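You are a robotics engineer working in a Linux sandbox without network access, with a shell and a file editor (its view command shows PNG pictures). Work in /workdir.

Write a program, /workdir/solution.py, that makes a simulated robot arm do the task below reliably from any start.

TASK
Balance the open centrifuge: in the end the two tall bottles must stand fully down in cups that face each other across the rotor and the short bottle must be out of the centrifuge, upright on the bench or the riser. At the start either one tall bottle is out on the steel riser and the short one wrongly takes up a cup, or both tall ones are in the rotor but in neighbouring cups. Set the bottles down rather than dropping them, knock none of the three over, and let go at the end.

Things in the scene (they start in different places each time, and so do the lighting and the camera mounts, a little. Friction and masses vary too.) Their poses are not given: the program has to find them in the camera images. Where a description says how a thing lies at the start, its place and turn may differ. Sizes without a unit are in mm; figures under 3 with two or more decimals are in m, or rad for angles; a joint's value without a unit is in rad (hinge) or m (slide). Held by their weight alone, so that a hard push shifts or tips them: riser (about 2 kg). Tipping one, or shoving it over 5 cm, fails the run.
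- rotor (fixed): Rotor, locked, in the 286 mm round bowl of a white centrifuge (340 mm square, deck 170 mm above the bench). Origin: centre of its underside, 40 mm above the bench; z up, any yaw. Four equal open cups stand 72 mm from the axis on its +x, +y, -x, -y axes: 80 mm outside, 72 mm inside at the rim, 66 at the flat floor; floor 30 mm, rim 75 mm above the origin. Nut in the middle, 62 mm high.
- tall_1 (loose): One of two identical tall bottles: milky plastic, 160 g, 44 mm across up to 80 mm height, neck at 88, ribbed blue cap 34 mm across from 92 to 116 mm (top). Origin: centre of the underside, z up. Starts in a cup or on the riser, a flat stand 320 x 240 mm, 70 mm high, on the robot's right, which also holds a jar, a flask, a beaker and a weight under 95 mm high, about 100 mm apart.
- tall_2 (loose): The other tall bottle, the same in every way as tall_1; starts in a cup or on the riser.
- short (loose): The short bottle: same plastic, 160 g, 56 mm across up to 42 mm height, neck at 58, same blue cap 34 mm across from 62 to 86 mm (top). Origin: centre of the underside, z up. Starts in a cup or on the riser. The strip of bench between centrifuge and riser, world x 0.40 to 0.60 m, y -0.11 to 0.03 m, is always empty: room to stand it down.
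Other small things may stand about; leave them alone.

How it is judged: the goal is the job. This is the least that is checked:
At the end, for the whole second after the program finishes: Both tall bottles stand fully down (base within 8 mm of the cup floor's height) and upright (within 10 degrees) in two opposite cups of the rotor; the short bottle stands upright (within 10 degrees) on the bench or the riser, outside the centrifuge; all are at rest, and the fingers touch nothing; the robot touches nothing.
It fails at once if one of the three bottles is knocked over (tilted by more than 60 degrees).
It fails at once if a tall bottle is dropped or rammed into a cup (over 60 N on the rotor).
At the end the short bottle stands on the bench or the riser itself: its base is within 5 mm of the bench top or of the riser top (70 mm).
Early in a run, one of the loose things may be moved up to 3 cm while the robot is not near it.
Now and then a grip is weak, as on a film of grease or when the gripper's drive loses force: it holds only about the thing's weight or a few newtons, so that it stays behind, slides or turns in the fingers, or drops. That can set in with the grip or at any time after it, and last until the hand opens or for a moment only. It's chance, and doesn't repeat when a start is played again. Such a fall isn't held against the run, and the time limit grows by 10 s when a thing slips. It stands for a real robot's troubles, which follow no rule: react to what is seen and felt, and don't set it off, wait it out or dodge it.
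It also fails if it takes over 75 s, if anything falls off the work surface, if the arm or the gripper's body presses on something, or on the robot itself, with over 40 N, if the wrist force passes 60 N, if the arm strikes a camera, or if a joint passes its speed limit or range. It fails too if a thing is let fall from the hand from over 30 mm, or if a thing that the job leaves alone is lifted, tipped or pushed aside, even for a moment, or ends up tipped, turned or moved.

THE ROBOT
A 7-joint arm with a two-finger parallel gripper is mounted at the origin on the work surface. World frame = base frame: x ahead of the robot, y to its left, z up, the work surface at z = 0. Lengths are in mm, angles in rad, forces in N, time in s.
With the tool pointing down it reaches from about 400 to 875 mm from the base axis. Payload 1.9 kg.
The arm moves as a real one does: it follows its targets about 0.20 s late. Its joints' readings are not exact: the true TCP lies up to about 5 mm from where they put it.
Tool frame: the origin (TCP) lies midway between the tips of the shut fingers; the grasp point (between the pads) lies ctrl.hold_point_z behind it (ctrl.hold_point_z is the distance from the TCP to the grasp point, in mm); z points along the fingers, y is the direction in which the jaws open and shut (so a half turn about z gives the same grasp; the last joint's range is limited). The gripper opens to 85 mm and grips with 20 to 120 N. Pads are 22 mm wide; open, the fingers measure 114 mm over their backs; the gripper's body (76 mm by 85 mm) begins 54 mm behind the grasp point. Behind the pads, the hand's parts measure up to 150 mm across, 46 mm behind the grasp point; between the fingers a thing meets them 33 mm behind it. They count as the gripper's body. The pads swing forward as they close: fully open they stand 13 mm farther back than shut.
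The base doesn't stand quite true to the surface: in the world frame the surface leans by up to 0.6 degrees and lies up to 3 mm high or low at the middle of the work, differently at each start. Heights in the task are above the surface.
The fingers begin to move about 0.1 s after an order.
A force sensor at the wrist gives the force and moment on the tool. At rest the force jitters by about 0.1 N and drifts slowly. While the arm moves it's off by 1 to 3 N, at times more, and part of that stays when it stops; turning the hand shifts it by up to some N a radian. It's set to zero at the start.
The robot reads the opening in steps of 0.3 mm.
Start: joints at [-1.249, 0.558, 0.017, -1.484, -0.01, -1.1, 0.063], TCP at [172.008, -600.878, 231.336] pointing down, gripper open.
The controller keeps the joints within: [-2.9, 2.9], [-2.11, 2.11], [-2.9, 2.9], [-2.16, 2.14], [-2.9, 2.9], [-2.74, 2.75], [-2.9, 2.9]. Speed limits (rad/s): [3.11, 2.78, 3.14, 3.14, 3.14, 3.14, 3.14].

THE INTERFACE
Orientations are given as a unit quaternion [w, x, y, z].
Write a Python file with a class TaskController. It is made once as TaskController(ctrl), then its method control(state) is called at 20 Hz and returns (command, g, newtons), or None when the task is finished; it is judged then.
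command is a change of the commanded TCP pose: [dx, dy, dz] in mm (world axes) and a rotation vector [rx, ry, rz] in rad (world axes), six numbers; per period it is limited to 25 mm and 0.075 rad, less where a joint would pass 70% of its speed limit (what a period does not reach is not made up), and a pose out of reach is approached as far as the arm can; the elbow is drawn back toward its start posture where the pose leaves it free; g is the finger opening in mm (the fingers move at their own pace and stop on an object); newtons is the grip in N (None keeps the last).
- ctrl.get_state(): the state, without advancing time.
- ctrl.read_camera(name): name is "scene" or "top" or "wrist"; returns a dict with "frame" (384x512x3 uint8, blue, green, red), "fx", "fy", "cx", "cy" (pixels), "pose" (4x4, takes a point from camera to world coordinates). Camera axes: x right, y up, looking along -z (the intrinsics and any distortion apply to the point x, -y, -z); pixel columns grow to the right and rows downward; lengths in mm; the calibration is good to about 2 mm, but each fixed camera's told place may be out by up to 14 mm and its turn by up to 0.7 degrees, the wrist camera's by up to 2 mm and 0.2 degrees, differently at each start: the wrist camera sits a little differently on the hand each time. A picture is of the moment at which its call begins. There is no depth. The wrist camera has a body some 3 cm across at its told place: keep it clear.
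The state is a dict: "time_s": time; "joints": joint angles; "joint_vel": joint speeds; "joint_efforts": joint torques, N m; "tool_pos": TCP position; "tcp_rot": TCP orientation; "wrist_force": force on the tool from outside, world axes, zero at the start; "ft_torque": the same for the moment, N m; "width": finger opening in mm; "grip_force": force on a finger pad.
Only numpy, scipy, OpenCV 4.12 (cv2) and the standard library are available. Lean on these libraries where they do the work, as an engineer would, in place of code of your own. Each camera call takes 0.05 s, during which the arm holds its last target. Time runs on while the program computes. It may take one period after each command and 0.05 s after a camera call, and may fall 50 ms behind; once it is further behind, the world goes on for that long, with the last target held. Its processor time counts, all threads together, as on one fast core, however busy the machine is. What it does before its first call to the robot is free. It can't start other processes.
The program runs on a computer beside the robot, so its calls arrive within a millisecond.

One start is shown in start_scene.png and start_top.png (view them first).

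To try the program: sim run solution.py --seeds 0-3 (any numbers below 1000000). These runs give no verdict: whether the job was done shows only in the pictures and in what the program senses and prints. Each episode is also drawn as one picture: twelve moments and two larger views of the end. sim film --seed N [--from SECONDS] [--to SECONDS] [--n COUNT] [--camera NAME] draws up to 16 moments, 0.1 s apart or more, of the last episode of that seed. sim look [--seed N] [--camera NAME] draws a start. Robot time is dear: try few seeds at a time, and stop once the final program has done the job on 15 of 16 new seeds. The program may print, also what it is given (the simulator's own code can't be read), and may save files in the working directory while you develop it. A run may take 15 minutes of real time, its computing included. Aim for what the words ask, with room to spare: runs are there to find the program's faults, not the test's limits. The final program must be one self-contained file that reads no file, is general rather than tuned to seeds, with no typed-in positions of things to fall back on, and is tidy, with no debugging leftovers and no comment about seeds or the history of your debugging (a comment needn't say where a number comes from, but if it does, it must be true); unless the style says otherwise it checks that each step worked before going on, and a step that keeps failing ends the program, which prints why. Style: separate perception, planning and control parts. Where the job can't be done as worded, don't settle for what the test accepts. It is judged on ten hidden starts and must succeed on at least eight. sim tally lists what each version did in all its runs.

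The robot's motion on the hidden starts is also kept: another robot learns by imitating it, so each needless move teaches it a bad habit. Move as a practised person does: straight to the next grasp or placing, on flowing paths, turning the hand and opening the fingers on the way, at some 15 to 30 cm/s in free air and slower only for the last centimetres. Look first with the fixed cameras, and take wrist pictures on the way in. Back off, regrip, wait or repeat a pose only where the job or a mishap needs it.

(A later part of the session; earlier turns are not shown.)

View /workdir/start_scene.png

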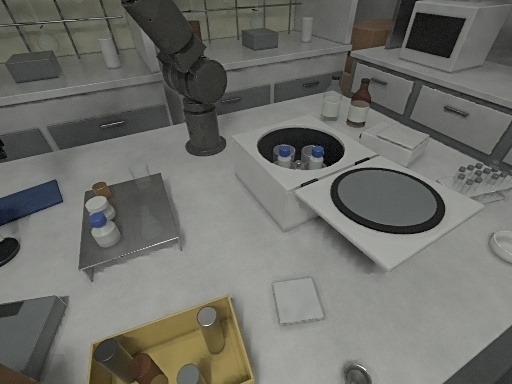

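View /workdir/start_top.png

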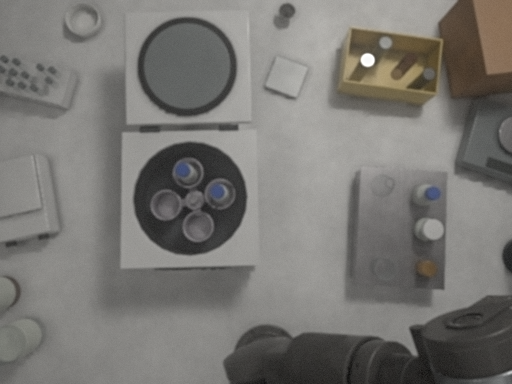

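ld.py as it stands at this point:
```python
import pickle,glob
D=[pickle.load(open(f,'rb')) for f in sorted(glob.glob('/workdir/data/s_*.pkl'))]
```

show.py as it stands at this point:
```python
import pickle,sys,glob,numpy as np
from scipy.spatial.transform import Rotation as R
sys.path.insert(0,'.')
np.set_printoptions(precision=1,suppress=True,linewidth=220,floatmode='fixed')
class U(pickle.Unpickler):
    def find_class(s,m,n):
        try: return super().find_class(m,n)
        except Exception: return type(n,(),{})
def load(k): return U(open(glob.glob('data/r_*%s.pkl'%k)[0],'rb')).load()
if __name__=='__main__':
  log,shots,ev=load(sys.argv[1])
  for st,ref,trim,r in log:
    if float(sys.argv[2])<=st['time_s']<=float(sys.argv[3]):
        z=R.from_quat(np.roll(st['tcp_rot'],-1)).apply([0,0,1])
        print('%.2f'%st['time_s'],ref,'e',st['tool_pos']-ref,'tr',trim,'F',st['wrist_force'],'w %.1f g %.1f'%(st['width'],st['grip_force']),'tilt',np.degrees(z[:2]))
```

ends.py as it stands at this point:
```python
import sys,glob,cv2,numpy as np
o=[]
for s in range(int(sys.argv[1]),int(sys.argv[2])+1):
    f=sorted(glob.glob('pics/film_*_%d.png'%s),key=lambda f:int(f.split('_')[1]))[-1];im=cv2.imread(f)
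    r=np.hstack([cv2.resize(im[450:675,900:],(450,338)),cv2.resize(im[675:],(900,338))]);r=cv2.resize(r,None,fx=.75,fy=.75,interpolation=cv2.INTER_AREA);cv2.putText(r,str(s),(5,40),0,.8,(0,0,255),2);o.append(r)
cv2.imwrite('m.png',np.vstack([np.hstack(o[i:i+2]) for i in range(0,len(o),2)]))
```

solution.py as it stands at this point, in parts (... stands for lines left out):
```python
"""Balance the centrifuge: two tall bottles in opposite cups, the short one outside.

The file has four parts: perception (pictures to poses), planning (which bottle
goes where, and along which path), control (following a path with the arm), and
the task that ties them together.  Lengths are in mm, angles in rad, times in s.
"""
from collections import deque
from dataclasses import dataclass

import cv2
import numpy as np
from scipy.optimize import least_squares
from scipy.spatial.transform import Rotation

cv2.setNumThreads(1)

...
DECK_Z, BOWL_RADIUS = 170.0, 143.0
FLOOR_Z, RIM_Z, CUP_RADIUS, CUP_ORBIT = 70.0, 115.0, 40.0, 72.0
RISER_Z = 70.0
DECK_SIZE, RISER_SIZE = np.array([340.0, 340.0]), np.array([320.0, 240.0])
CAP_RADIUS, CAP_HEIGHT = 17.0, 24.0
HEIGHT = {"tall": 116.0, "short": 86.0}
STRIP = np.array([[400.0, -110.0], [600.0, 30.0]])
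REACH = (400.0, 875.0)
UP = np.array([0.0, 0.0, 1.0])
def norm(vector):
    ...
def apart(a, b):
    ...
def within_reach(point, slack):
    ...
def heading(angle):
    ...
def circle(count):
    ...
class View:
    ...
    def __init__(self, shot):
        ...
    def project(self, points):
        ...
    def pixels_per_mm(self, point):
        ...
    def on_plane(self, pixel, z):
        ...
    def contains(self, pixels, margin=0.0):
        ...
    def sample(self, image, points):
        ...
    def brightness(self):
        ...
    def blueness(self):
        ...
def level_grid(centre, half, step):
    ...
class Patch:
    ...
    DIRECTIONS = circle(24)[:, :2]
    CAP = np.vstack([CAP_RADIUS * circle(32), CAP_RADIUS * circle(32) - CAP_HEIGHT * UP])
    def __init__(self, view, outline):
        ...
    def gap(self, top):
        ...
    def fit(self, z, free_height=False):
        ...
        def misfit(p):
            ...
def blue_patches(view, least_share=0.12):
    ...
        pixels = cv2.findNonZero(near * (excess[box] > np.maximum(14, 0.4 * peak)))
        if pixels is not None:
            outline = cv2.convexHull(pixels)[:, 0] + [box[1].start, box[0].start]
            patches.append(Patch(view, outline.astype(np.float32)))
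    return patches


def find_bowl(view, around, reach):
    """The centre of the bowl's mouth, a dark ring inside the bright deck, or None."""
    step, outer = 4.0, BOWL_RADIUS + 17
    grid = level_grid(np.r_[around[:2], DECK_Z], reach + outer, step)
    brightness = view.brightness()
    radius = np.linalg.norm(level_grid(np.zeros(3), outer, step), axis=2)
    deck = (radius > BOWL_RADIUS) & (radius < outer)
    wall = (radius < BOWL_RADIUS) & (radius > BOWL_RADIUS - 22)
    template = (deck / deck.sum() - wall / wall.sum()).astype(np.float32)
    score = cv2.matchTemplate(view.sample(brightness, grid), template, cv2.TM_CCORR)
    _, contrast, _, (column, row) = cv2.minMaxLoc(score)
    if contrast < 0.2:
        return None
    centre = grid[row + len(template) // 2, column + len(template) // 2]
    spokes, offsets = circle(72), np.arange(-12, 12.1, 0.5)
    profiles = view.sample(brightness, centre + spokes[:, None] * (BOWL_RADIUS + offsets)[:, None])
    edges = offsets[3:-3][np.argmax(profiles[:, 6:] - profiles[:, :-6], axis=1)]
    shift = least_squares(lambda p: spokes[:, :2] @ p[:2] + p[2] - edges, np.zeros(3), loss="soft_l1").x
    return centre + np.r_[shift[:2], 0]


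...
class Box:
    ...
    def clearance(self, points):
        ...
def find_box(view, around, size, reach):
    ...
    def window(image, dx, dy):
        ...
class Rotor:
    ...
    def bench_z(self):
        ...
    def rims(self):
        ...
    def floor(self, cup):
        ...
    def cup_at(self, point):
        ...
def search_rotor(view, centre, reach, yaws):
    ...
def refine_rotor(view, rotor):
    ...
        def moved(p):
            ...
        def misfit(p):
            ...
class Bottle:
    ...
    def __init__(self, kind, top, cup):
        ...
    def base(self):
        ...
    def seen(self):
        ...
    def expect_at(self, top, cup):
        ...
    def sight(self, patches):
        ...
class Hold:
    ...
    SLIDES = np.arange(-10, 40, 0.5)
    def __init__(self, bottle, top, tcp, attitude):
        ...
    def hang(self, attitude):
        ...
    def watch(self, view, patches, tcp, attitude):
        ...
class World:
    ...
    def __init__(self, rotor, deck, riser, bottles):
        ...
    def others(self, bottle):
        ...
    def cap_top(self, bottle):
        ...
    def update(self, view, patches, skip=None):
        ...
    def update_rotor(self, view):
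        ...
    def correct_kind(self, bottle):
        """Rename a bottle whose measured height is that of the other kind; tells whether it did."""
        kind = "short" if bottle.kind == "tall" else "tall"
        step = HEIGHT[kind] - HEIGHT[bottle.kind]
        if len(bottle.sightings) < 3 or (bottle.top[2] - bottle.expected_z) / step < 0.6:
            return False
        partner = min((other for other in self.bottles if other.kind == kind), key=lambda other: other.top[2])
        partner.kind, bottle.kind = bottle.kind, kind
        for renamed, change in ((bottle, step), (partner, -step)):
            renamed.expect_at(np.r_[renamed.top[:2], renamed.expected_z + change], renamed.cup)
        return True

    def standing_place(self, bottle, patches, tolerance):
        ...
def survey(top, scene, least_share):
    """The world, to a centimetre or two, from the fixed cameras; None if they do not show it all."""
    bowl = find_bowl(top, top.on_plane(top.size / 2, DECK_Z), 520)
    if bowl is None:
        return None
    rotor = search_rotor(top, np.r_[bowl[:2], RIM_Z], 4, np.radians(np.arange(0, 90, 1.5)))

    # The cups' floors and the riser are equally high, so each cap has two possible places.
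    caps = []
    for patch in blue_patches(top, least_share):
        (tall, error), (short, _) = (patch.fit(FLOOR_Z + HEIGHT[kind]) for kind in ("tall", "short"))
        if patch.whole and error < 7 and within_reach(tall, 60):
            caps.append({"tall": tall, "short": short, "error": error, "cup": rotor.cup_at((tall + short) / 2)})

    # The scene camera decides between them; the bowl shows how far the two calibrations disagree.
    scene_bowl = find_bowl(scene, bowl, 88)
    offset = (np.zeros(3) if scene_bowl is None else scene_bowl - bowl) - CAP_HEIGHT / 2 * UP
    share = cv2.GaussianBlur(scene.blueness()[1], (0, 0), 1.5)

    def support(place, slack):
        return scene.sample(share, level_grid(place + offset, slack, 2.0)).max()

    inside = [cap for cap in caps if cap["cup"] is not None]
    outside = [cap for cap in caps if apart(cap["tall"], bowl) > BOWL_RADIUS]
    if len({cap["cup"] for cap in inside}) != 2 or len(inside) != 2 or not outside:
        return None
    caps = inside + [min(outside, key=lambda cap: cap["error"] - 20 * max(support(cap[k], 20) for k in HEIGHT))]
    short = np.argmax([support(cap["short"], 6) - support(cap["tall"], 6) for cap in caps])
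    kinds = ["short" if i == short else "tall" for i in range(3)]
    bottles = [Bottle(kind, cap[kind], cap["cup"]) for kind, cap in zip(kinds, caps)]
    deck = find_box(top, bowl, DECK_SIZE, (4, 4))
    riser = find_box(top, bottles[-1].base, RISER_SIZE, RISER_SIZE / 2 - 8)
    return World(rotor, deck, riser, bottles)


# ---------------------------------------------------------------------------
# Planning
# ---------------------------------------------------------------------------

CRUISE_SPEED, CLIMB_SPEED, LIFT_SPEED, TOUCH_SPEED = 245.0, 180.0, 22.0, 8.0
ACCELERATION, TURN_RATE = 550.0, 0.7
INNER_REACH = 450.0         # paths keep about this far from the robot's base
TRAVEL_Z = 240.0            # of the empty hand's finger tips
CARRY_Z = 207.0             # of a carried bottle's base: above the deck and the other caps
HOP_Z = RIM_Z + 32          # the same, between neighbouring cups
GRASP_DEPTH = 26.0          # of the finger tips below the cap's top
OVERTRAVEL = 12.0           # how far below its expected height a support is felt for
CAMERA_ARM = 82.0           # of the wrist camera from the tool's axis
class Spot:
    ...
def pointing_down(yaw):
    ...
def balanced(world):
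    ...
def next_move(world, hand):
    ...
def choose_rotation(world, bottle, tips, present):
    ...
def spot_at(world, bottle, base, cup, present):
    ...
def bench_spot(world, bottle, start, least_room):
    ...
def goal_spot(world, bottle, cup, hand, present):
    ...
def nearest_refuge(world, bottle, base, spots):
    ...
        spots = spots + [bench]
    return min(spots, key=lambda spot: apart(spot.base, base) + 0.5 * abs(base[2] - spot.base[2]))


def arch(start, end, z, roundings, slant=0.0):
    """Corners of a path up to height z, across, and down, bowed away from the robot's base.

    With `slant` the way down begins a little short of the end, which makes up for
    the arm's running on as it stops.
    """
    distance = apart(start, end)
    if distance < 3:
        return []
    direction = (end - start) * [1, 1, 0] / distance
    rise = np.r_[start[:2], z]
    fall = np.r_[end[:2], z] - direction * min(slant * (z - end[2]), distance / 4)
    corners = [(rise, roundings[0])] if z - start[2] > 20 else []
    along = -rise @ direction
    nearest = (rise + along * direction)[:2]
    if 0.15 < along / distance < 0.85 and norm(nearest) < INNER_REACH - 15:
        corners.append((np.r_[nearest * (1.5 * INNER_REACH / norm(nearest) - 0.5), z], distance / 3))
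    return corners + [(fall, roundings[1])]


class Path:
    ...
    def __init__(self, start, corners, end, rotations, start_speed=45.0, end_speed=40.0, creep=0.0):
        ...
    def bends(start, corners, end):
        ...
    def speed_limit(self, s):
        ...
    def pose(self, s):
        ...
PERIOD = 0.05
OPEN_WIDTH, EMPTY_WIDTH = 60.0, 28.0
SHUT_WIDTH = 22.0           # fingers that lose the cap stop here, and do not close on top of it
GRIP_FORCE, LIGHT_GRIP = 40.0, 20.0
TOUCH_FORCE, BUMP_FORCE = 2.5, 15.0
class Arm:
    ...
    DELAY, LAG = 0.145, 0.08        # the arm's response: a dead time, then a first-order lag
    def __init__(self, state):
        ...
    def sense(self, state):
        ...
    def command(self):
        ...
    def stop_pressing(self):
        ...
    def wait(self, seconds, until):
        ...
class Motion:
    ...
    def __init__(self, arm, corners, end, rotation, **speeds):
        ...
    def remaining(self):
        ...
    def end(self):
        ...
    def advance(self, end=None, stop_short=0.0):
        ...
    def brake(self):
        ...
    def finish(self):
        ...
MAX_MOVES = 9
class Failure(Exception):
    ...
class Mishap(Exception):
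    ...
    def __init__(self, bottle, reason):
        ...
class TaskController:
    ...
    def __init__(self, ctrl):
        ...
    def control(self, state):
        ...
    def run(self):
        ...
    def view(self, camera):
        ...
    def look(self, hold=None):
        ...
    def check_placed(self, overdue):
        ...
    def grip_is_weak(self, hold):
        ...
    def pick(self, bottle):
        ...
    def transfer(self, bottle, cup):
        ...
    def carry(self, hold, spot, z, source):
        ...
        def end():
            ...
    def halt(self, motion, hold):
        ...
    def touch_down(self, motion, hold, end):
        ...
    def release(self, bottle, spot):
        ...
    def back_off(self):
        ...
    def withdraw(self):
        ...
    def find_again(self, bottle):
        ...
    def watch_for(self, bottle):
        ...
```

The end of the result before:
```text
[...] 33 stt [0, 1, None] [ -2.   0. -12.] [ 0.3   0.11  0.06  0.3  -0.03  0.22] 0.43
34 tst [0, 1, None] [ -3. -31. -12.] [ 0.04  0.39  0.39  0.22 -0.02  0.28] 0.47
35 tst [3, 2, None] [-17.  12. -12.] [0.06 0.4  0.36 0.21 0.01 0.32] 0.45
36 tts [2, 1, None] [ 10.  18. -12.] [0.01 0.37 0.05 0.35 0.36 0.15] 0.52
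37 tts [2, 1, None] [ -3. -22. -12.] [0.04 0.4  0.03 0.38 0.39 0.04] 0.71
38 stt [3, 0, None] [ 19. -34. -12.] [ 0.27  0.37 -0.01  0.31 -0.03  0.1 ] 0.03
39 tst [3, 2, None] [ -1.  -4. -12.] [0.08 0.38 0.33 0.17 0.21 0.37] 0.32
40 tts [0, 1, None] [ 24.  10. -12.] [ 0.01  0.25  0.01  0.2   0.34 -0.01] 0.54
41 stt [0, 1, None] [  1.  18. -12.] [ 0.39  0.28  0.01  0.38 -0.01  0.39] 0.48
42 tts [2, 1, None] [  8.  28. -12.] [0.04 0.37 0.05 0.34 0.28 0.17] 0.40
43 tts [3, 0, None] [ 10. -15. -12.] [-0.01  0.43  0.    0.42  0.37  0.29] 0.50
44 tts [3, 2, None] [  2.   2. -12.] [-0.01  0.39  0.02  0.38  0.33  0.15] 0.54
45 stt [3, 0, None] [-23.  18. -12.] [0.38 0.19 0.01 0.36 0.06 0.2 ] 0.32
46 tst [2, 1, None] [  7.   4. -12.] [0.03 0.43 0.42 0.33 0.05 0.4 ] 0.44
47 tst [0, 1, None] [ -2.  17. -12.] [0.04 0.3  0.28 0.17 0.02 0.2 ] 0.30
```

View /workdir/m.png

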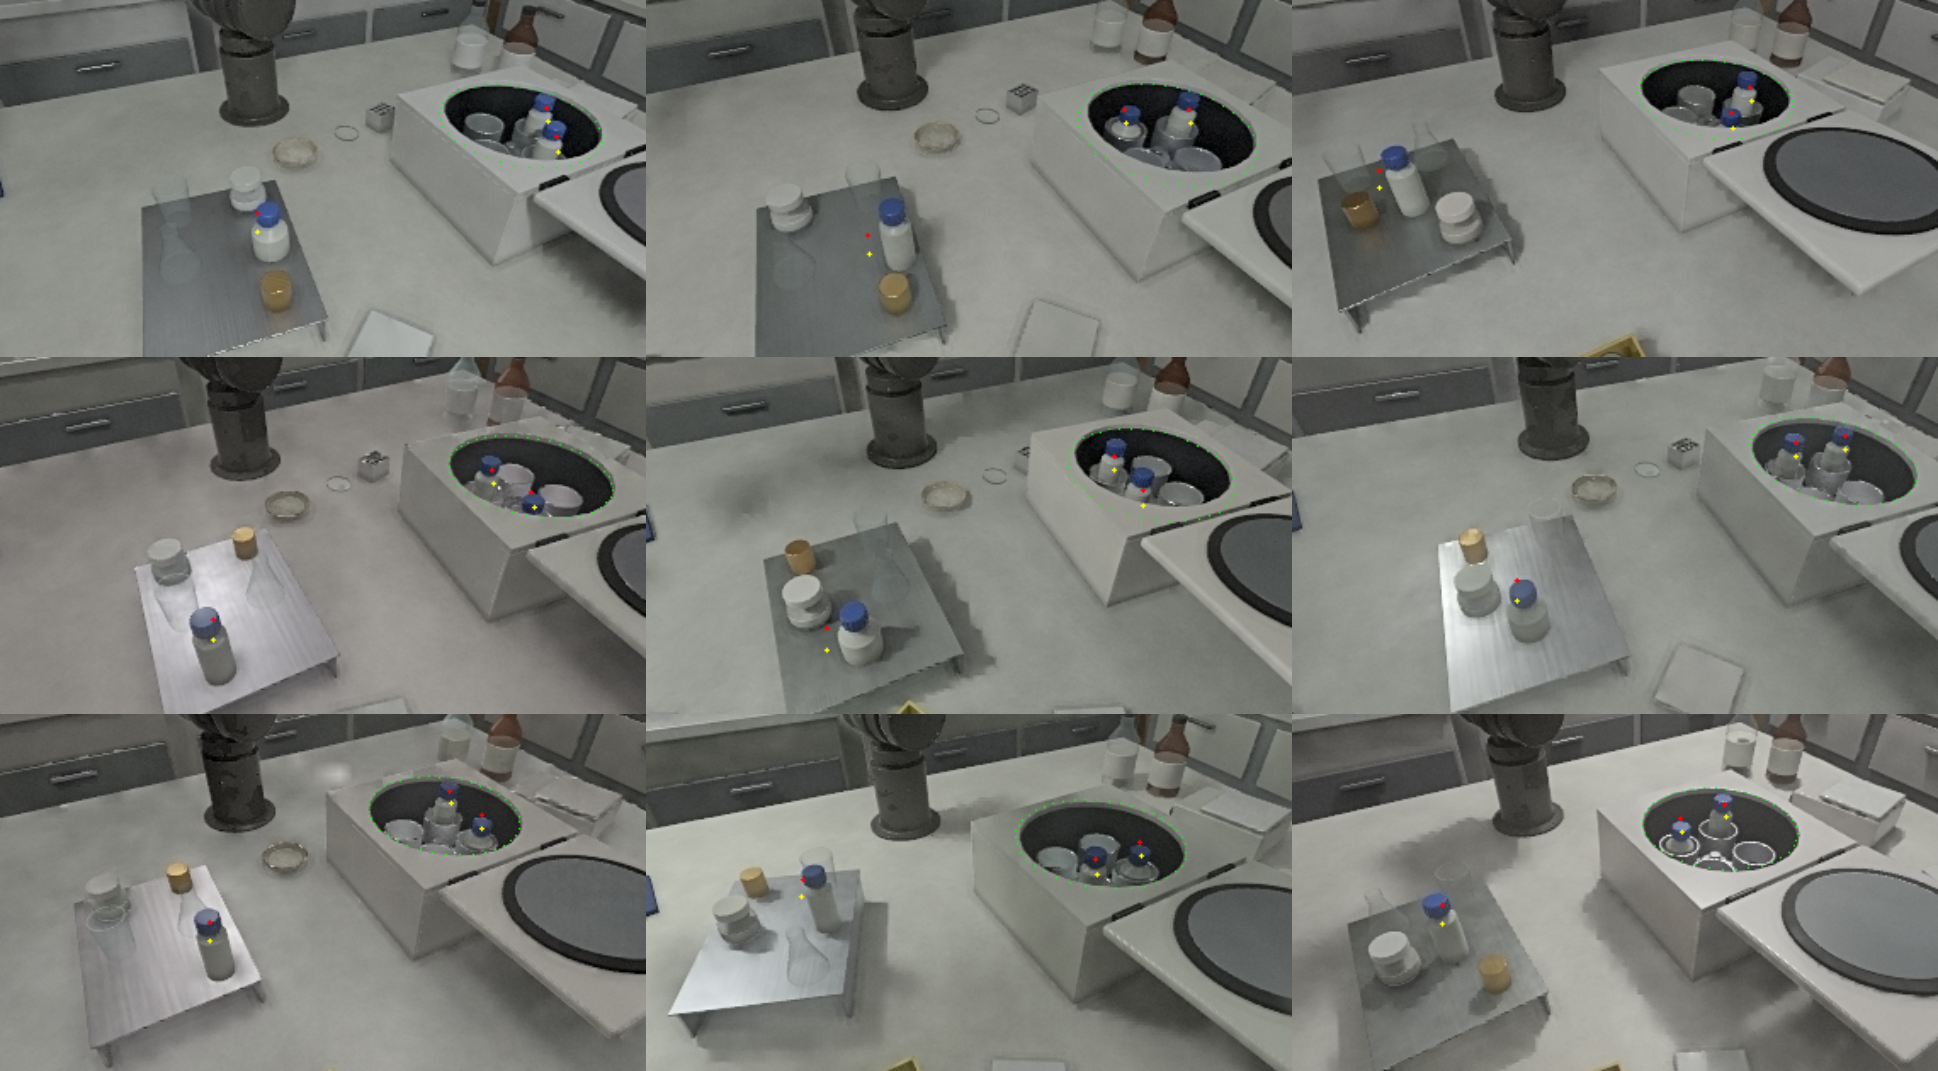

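```bash
cd /workdir; python3 - <<'E'
s=open('solution.py').read()
def rep(a,b):
    global s
    assert s.count(a)==1,a
    s=s.replace(a,b)
a=s.index("    # The scene camera decides between them;");b=s.index("    deck = find_box(top, bowl")
s=s[:a]+'''    inside = [cap for cap in caps if cap["cup"] is not None]
    outside = [cap for cap in caps if apart(cap["tall"], bowl) > BOWL_RADIUS]
    if len({cap["cup"] for cap in inside}) != 2 or len(inside) != 2 or not outside:
        return None

    # The scene camera tells the kinds by how the two caps in the rotor lie to each other.
    # Every shift by which the two cameras' calibrations may disagree is tried.
    share = cv2.GaussianBlur(scene.blueness()[1], (0, 0), 2.0)

    def support(place):
        return scene.sample(share, level_grid(place - CAP_HEIGHT / 2 * UP, 70, 2.0))

    def score(kinds):
        return np.minimum(*(support(cap[kind]) for cap, kind in zip(inside, kinds))).max()

    kinds = max(set(permutations(("tall", "tall", "short"))), key=score)
    third = min(outside, key=lambda cap: cap["error"] - 20 * support(cap[kinds[2]]).max())
    bottles = [Bottle(kind, cap[kind], cap["cup"]) for cap, kind in zip(inside + [third], kinds)]
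'''+s[b:]
rep("from dataclasses import dataclass\n","from dataclasses import dataclass\nfrom itertools import permutations\n")
rep("def find_bowl(view, around, reach):","def find_bowl(view):")
rep("level_grid(np.r_[around[:2], DECK_Z], reach + outer, step)","level_grid(view.on_plane(view.size / 2, DECK_Z), 520 + outer, step)")
rep("find_bowl(top, top.on_plane(top.size / 2, DECK_Z), 520)","find_bowl(top)")
rep("""        if len(bottle.sightings) < 3 or (bottle.top[2] - bottle.expected_z) / step < 0.6:
            return False
""","""        # Heights by the cap's apparent size, which reads a little low; poor outlines are left out.
        heights = [point[2] + 3 for point, _, weight in bottle.sightings if weight > 0.2]
        if len(heights) < 2 or (np.median(heights) - bottle.expected_z) / step < 0.55:
            return False
""")
open('solution.py','w').write(s)
E
cat > t12.py <<'E'
from ld import *
from show import *
src=open('solution.py').read().replace("    third = min(","    DBG.append(sorted(score(k) for k in set(permutations(('tall','tall','short')))))\n    third = min(")
DBG=[];exec(src)
old='tts tst tts tts stt stt stt tst tst stt stt stt tts tts stt tts tts tst stt tts tts tts tst stt tst stt tts tts tst tst tst stt tts stt tst tst tts tts stt tst tts stt tts tts tts stt tst tst'.split()
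o=[]
for d,k in zip(D,old):
    w=survey(View(d['top']),View(d['scene']),.12);n=''.join(x.kind[0] for x in w.bottles);o.append((round(float(DBG[-1][1]/DBG[-1][2]),2),n==k))
print(sorted(o)[::-1][:12],sum(x[1] for x in o),len(o))
dev=[]
for f in glob.glob('data/r_*'):
    log,sh,_=U(open(f,'rb')).load()
    V=[(t,n,View(dict(c,frame=cv2.imdecode(c['frame'],1)))) for t,n,c in sh];w=survey(V[0][2],V[1][2],.12)
    for b in w.bottles:
        H=[]
        for t,n,v in V[2:]:
            if n!='wrist':continue
            if apart(v.origin,b.top)>250: continue
            k=b.sightings[-1] if b.sightings else None;b.sight(blue_patches(v))
            h=[p[2]+3 for p,_,wt in b.sightings if wt>.2]
            if len(h)>=2:H.append(np.median(h)-b.expected_z)
            if len(H)>3:break
        if H:dev.append((round(min(H)),round(max(H))))
print(sorted(dev)[:10],max(d[1] for d in dev),len(dev))
E
python3 t12.py; awk 'length>120' solution.py
```

```text
[(0.88, True), (0.87, True), (0.85, True), (0.84, True), (0.82, True), (0.82, True), (0.82, True), (0.82, True), (0.81, True), (0.81, True), (0.81, True), (0.81, True)] 48 48
[(-16, -13), (-16, -9), (-11, -9), (-11, -8), (-9, -6), (-9, -6), (-8, -4), (-7, -6), (-7, -2), (-6, -5)] 9 46
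```

```bash
cd /workdir; sed -i 's/return np.minimum(\*(support(cap\[kind\]) for cap, kind in zip(inside, kinds))).max()/return np.prod([np.maximum(support(cap[kind]), 0) for cap, kind in zip(inside, kinds)], axis=0).max()/' solution.py
sed -i 's/        if H:dev.append.*/&\n        if H and (min(H)<-8 or max(H)>7): print(f,b.kind,b.cup,np.round(H),[(round(p[2]),round(float(wt),2)) for p,_,wt in b.sightings],w.update_rotor(v),w.rotor.centre.round(),t)/' t12.py; python3 t12.py
```

```text
[(0.73, True), (0.7, True), (0.69, True), (0.68, True), (0.68, True), (0.68, True), (0.68, True), (0.67, True), (0.67, True), (0.67, True), (0.67, True), (0.66, True)] 48 48
data/r_617419630.pkl tall 3 [9.0 9.0 9.0 9.0] [(175, 0.06), (192, 0.33), (192, 0.42), (193, 0.38), (193, 0.24), (192, 0.21)] None [525.0 318.0 118.0] 7.1083
data/r_779076467.pkl short 3 [-16.0 -13.0 -13.0 -13.0] [(133, 1.0), (141, 1.0), (140, 0.97), (140, 1.0), (141, 1.0)] None [462.0 387.0 107.0] 10.4917
data/r_779076467.pkl tall None [-16.0 -13.0 -11.0  -9.0] [(164, 0.21), (158, 0.06), (170, 0.44), (174, 0.96), (176, 1.0), (176, 0.75)] None [462.0 387.0 107.0] 3.2917
data/r_77107598.pkl tall 3 [4.0 9.0 9.0 9.0] [(181, 0.21), (192, 0.6), (193, 0.38), (192, 0.34), (192, 0.2)] None [525.0 318.0 117.0] 7.2083
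data/r_560772075.pkl tall 1 [3.0 7.0 7.0 8.0] [(176, 0.2), (181, 0.34), (190, 0.9), (197, 1.0), (197, 0.13), (191, 0.31)] None [483.0 378.0 112.0] 11.7
data/r_567392649.pkl tall None [-11.0 -10.0  -9.0  -8.0] [(170, 0.29), (173, 1.0), (175, 1.0), (175, 1.0), (176, 1.0)] None [569.0 302.0 115.0] 3.1
data/r_368882630.pkl tall None [-9.0 -6.0 -6.0 -6.0] [(171, 0.38), (177, 1.0), (177, 1.0), (176, 0.05), (178, 1.0)] None [447.0 180.0 115.0] 2.5
data/r_479244531.pkl tall None [-11.0 -10.0 -10.0  -9.0] [(170, 0.29), (173, 1.0), (174, 1.0), (175, 1.0), (179, 1.0)] None [569.0 302.0 115.0] 3.75
data/r_719194436.pkl tall None [-9.0 -6.0 -6.0 -6.0] [(171, 0.32), (177, 1.0), (178, 1.0), (176, 0.05), (179, 1.0)] None [447.0 180.0 115.0] 2.55
[(-16, -13), (-16, -9), (-11, -9), (-11, -8), (-9, -6), (-9, -6), (-8, -4), (-7, -6), (-7, -2), (-6, -5)] 9 46
```

```bash
cd /workdir; python3 - <<'E'
s=open('solution.py').read()
s=s.replace("point[2] + 3 for point, _, weight in bottle.sightings if weight > 0.2","point[2] + 4.5 for point, _, weight in bottle.sightings if weight > 0.5").replace("/ step < 0.55","/ step < 0.58")
open('solution.py','w').write(s)
E
awk 'length>120' solution.py; cat solution.py wrap.py > dev.py; sim run dev.py --seeds 4014 | grep -v drawn
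cat > fH.py <<'E'

def OUT(s,r):
    if s.t.hold is not None: s.t.steps=iter(())
    return r
E
cat solution.py fH.py wrap.py > devH.py; for s in 2003 4009; do sim run devH.py --seeds $s | grep -E "pick|grip"; done
cat >> fH.py <<'E'
_sv=survey
def survey(*a):
    w=_sv(*a);b=w.bottles
    b[1].kind,b[2].kind=b[2].kind,b[1].kind
    for x in b[1:]: x.expect_at(np.r_[x.top[:2],70+HEIGHT[x.kind]],x.cup)
    return w
E
cat solution.py fH.py wrap.py > devH.py; sim run devH.py --seeds 4014 | grep -v drawn
```

```text
seed 4014: ran (11.31 s, 0.11 s of it while the program computed)
  peaks (forces smoothed over 0.04 s; joint_speed as a share of its limit): {'wrist_N': 12.91, 'joint_speed': 0.17}
  printed:
    0.00 pick tall [608.3 392.8 186. ] 0
    6.01  gripped True [ 0.6 -0.8  1.2] top [592.3 393.6 184.1] n 6 wt 0.88 q7 2.0
    7.81  rim [ 4.   7.4 47.2] match 0.78
    8.91   weak 0.5 [531.9 309.9 161. ] 33.7 10.6
    8.91  touch [0.1 0.7 0.1] [0.5 0.5 1.1] slide 0.5
    10.01 end [('tall', 3, array([0.2, 1.1, 0.1])), ('tall', 1, array([ 2.5,  4.1, -0. ])), ('short', None, array([ 570. , -143.3,   70. ]))]
    cpu max 0.018 q4min -1.95 file 944094800
1 run
    0.00 pick tall [ 594.7 -161.3  186. ] None
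    4.01  gripped True [ 0.  -2.2  1.6] top [ 599.1 -166.9  182.7] n 5 wt 0.62 q7 1.1
    0.00 pick tall [ 584.4 -179.1  186. ] None
    3.90  gripped True [ 0.  -2.3  1.8] top [ 584.4 -177.8  180.8] n 6 wt 0.85 q7 1.1
seed 4014: ran (8.45 s, 0.1 s of it while the program computed)
  peaks (forces smoothed over 0.04 s; joint_speed as a share of its limit): {'wrist_N': 9.52, 'joint_speed': 0.16}
  printed:
    0.00 pick tall [ 570.  -143.3  186. ] None
    3.30  gripped False [ -2.8 -13.9  77. ] top [ 552.3 -148.   156. ] n 0 wt 0.00 q7 1.1
    3.30 pick tall [608.3 392.8 186. ] 0
    7.05  gripped True [ 1.1 -1.7  0.6] top [592.5 392.9 185.3] n 6 wt 1.00 q7 2.0
    7.15 end [('tall', 0, array([0.8, 0. , 1. ])), ('tall', 1, array([2.6, 4.1, 0. ])), ('short', None, array([ 552.3, -148. ,   70. ]))]
    cpu max 0.021 q4min -1.76 file 63566707
1 run
```

```bash
cd /workdir; python3 - <<'E'
s=open('solution.py').read()
def rep(a,b):
    global s
    assert s.count(a)==1,a
    s=s.replace(a,b)
rep("""    With `slant` the way down begins a little short of the end, which makes up for
    the arm's running on as it stops.
""","""    With `slant` the way down begins a little short of the end and a little nearer the
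    base, which makes up for the arm's running on as it stops and swinging out as it sinks.
""")
rep("""    fall = np.r_[end[:2], z] - direction * min(slant * (z - end[2]), distance / 4)
""","""    outward = np.r_[end[:2], 0] / norm(end[:2])
    fall = np.r_[end[:2], z] - (direction + 0.8 * outward) * min(slant * (z - end[2]), distance / 4)
""")
open('solution.py','w').write(s)
E
cat solution.py wrap.py > dev.py; sim run dev.py --seeds 4014 | grep -E "seed|rim|touch|peaks"; md5sum solution.py; sim run solution.py --seeds 6000-6007 | grep -v drawn; python3 ends.py 6000 6007
```

View /workdir/m.png

```text
seed 4014: ran (11.3 s, 0.1 s of it while the program computed)
  peaks (forces smoothed over 0.04 s; joint_speed as a share of its limit): {'wrist_N': 15.85, 'joint_speed': 0.18}
    7.80  rim [ 1.4  6.4 49.8] match 0.78
    8.95  touch [-0.5  0.3  0.7] [-2.   0.9 15.4] slide -0.5
seed 4014 drawn, picture: /workdir/pics/film_134_4014.png
14107b177eb0ee3b51466c1b89fcc8ca  solution.py
seed 6000: ran (19.37 s, 0.12 s of it while the program computed)
  peaks (forces smoothed over 0.04 s; joint_speed as a share of its limit): {'wrist_N': 23.4, 'joint_speed': 0.14}
seed 6001: ran (11.17 s, 0.12 s of it while the program computed)
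  peaks (forces smoothed over 0.04 s; joint_speed as a share of its limit): {'wrist_N': 17.86, 'joint_speed': 0.18}
seed 6002: ran (18.17 s, 0.12 s of it while the program computed)
  peaks (forces smoothed over 0.04 s; joint_speed as a share of its limit): {'wrist_N': 22.43, 'joint_speed': 0.17}
seed 6003: ran (18.52 s, 0.12 s of it while the program computed)
  peaks (forces smoothed over 0.04 s; joint_speed as a share of its limit): {'wrist_N': 23.09, 'joint_speed': 0.29}
seed 6004: ran (10.35 s, 0.1 s of it while the program computed)
  peaks (forces smoothed over 0.04 s; joint_speed as a share of its limit): {'wrist_N': 24.77, 'joint_speed': 0.14}
seed 6005: ran (10.5 s, 0.1 s of it while the program computed)
  peaks (forces smoothed over 0.04 s; joint_speed as a share of its limit): {'wrist_N': 13.77, 'joint_speed': 0.18}
seed 6006: ran (19.55 s, 0.1 s of it while the program computed)
  peaks (forces smoothed over 0.04 s; joint_speed as a share of its limit): {'wrist_N': 18.16, 'joint_speed': 0.27}
seed 6007: ran (17.86 s, 0.11 s of it while the program computed)
  peaks (forces smoothed over 0.04 s; joint_speed as a share of its limit): {'wrist_N': 30.06, 'joint_speed': 0.26}
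8 run
```

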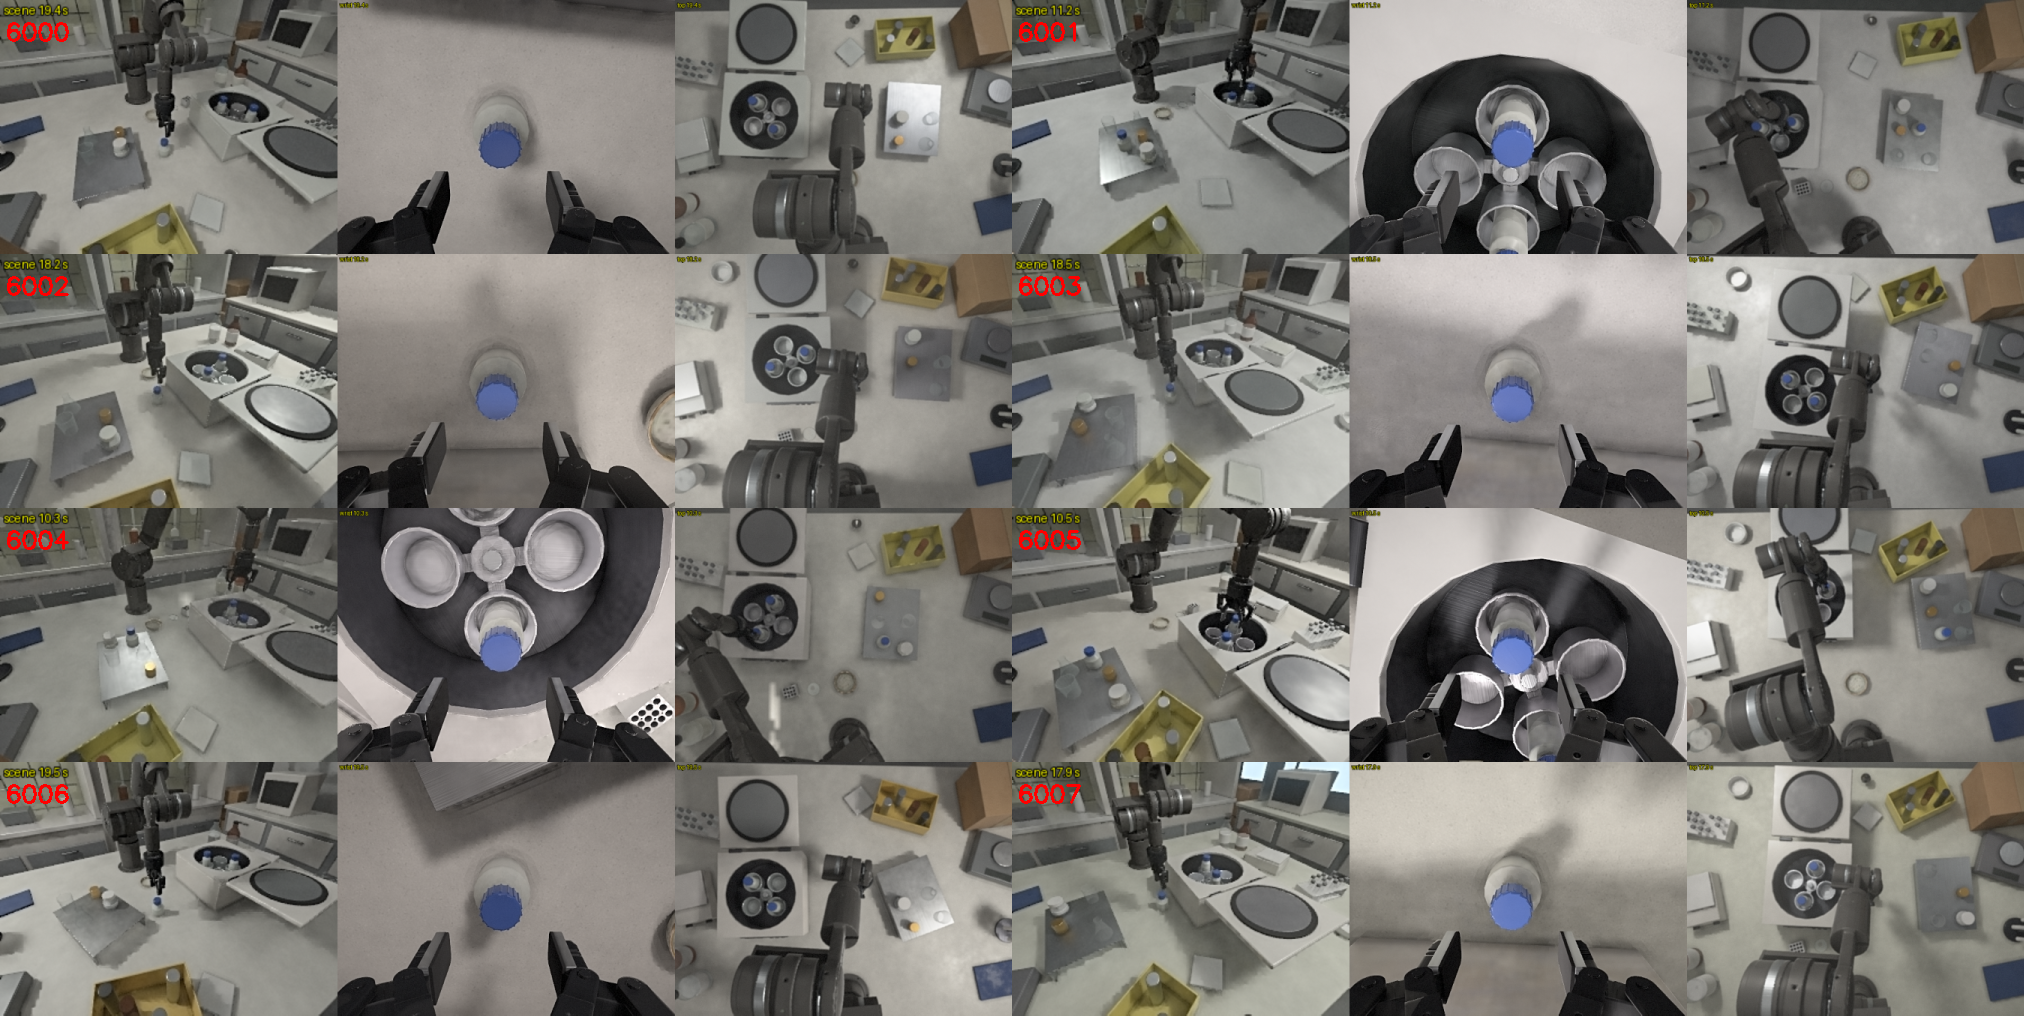

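```bash
cd /workdir; sim run solution.py --seeds 6008-6015 | grep -v drawn; python3 ends.py 6008 6015
```

View /workdir/m.png

```text
seed 6008: ran (11.32 s, 0.12 s of it while the program computed)
  peaks (forces smoothed over 0.04 s; joint_speed as a share of its limit): {'wrist_N': 11.81, 'joint_speed': 0.17}
seed 6009: ran (18.57 s, 0.12 s of it while the program computed)
  peaks (forces smoothed over 0.04 s; joint_speed as a share of its limit): {'wrist_N': 18.17, 'joint_speed': 0.18}
seed 6010: ran (18.82 s, 0.12 s of it while the program computed)
  peaks (forces smoothed over 0.04 s; joint_speed as a share of its limit): {'wrist_N': 18.53, 'joint_speed': 0.18}
seed 6011: ran (11.42 s, 0.12 s of it while the program computed)
  peaks (forces smoothed over 0.04 s; joint_speed as a share of its limit): {'wrist_N': 13.47, 'joint_speed': 0.19}
seed 6012: ran (12.45 s, 0.1 s of it while the program computed)
  peaks (forces smoothed over 0.04 s; joint_speed as a share of its limit): {'wrist_N': 17.26, 'joint_speed': 0.2}
  printed:
    At 5.7 s the grip on the tall bottle is weak: setting it down.
seed 6013: ran (18.95 s, 0.1 s of it while the program computed)
  peaks (forces smoothed over 0.04 s; joint_speed as a share of its limit): {'wrist_N': 34.6, 'joint_speed': 0.19}
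seed 6014: ran (18.62 s, 0.12 s of it while the program computed)
  peaks (forces smoothed over 0.04 s; joint_speed as a share of its limit): {'wrist_N': 22.7, 'joint_speed': 0.19}
seed 6015: ran (19.42 s, 0.12 s of it while the program computed)
  peaks (forces smoothed over 0.04 s; joint_speed as a share of its limit): {'wrist_N': 23.92, 'joint_speed': 0.19}
8 run
```

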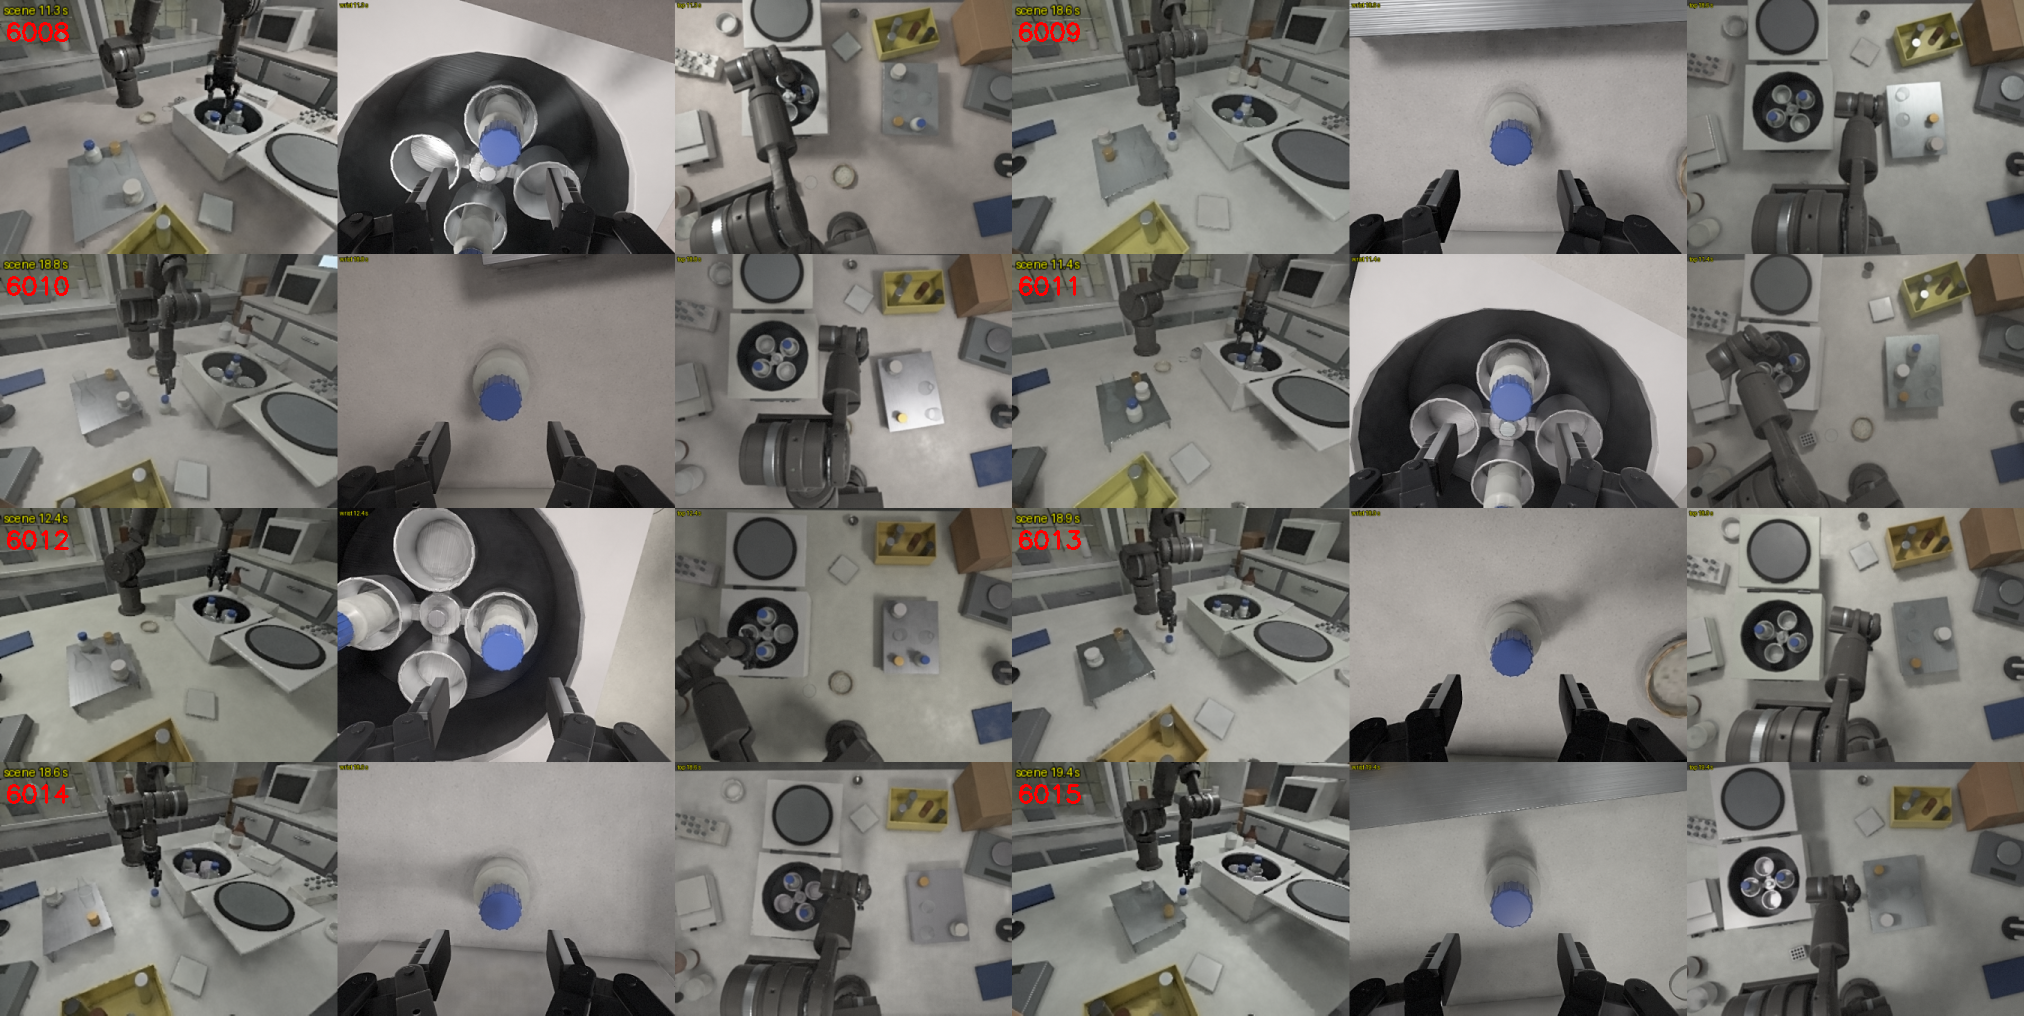

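```bash
cd /workdir; md5sum solution.py; grep -nE "LOG|DBG|seed |open\(|pickle|^import|^from" solution.py; python3 - <<'E'
import ast,re
s=open('solution.py').read()
for n in set(re.findall(r'^\s*def (\w+)|^([A-Z_]+)\b',s,re.M)):
    n=n[0] or n[1]
    if len(re.findall(r'\b'+n+r'\b',s))<2: print('unused',n)
E
sim tally | tail -12; mkdir -p scratch; for f in *.py *.txt m.png m2.png top.png scene.png; do [ $f != solution.py ] && mv $f scratch/; done; mv data looks scratch/; ls
```

```text
14107b177eb0ee3b51466c1b89fcc8ca  solution.py
7:from collections import deque
8:from dataclasses import dataclass
9:from itertools import permutations
11:import cv2
12:import numpy as np
13:from scipy.optimize import least_squares
14:from scipy.spatial.transform import Rotation
version 17, dev.py: 5 runs, on seeds 11,161,2003,2012,3004; peak wrist force 46 N, highest fall 0 mm, largest shift of a thing to be left alone 0 mm
version 18, solution.py: 8 runs, on seeds 3000-3007; peak wrist force 85 N, highest fall 0 mm, largest shift of a thing to be left alone 0 mm
version 19, dev.py: 2 runs, on seeds 3002,3004; peak wrist force 21 N, highest fall 0 mm, largest shift of a thing to be left alone 0 mm
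version 20, devF.py: 1 runs, on seeds 173; peak wrist force 42 N, highest fall 0 mm, largest shift of a thing to be left alone 0 mm
version 21, solution.py: 16 runs, on seeds 4000-4015; peak wrist force 61 N, highest fall 0 mm, largest shift of a thing to be left alone 0 mm
version 22, devG.py: 1 runs, on seeds 4014; peak wrist force 61 N, highest fall 0 mm, largest shift of a thing to be left alone 0 mm
version 23, devG.py: 1 runs, on seeds 4014; peak wrist force 13 N, highest fall 0 mm, largest shift of a thing to be left alone 0 mm
version 24, dev.py: 1 runs, on seeds 4014; peak wrist force 13 N, highest fall 0 mm, largest shift of a thing to be left alone 0 mm
version 25, devH.py: 2 runs, on seeds 2003,4009; peak wrist force 11 N, highest fall 0 mm, largest shift of a thing to be left alone 0 mm
version 26, devH.py: 1 runs, on seeds 4014; peak wrist force 10 N, highest fall 0 mm, largest shift of a thing to be left alone 0 mm
version 27, dev.py: 1 runs, on seeds 4014; peak wrist force 16 N, highest fall 0 mm, largest shift of a thing to be left alone 0 mm
version 28, solution.py as it stands: 16 runs, on seeds 6000-6015; peak wrist force 35 N, highest fall 0 mm, largest shift of a thing to be left alone 0 mm
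pics
scratch
solution.py
start_scene.png
start_top.png
```

```bash
cd /workdir; sim tally | head -17
```

```text
versions 1-16: 95 runs
version 17, dev.py: 5 runs, on seeds 11,161,2003,2012,3004; peak wrist force 46 N, highest fall 0 mm, largest shift of a thing to be left alone 0 mm
version 18, solution.py: 8 runs, on seeds 3000-3007; peak wrist force 85 N, highest fall 0 mm, largest shift of a thing to be left alone 0 mm
version 19, dev.py: 2 runs, on seeds 3002,3004; peak wrist force 21 N, highest fall 0 mm, largest shift of a thing to be left alone 0 mm
version 20, devF.py: 1 runs, on seeds 173; peak wrist force 42 N, highest fall 0 mm, largest shift of a thing to be left alone 0 mm
version 21, solution.py: 16 runs, on seeds 4000-4015; peak wrist force 61 N, highest fall 0 mm, largest shift of a thing to be left alone 0 mm
version 22, devG.py: 1 runs, on seeds 4014; peak wrist force 61 N, highest fall 0 mm, largest shift of a thing to be left alone 0 mm
version 23, devG.py: 1 runs, on seeds 4014; peak wrist force 13 N, highest fall 0 mm, largest shift of a thing to be left alone 0 mm
version 24, dev.py: 1 runs, on seeds 4014; peak wrist force 13 N, highest fall 0 mm, largest shift of a thing to be left alone 0 mm
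version 25, devH.py: 2 runs, on seeds 2003,4009; peak wrist force 11 N, highest fall 0 mm, largest shift of a thing to be left alone 0 mm
version 26, devH.py: 1 runs, on seeds 4014; peak wrist force 10 N, highest fall 0 mm, largest shift of a thing to be left alone 0 mm
version 27, dev.py: 1 runs, on seeds 4014; peak wrist force 16 N, highest fall 0 mm, largest shift of a thing to be left alone 0 mm
version 28, solution.py as it stands: 16 runs, on seeds 6000-6015; peak wrist force 35 N, highest fall 0 mm, largest shift of a thing to be left alone 0 mm
```

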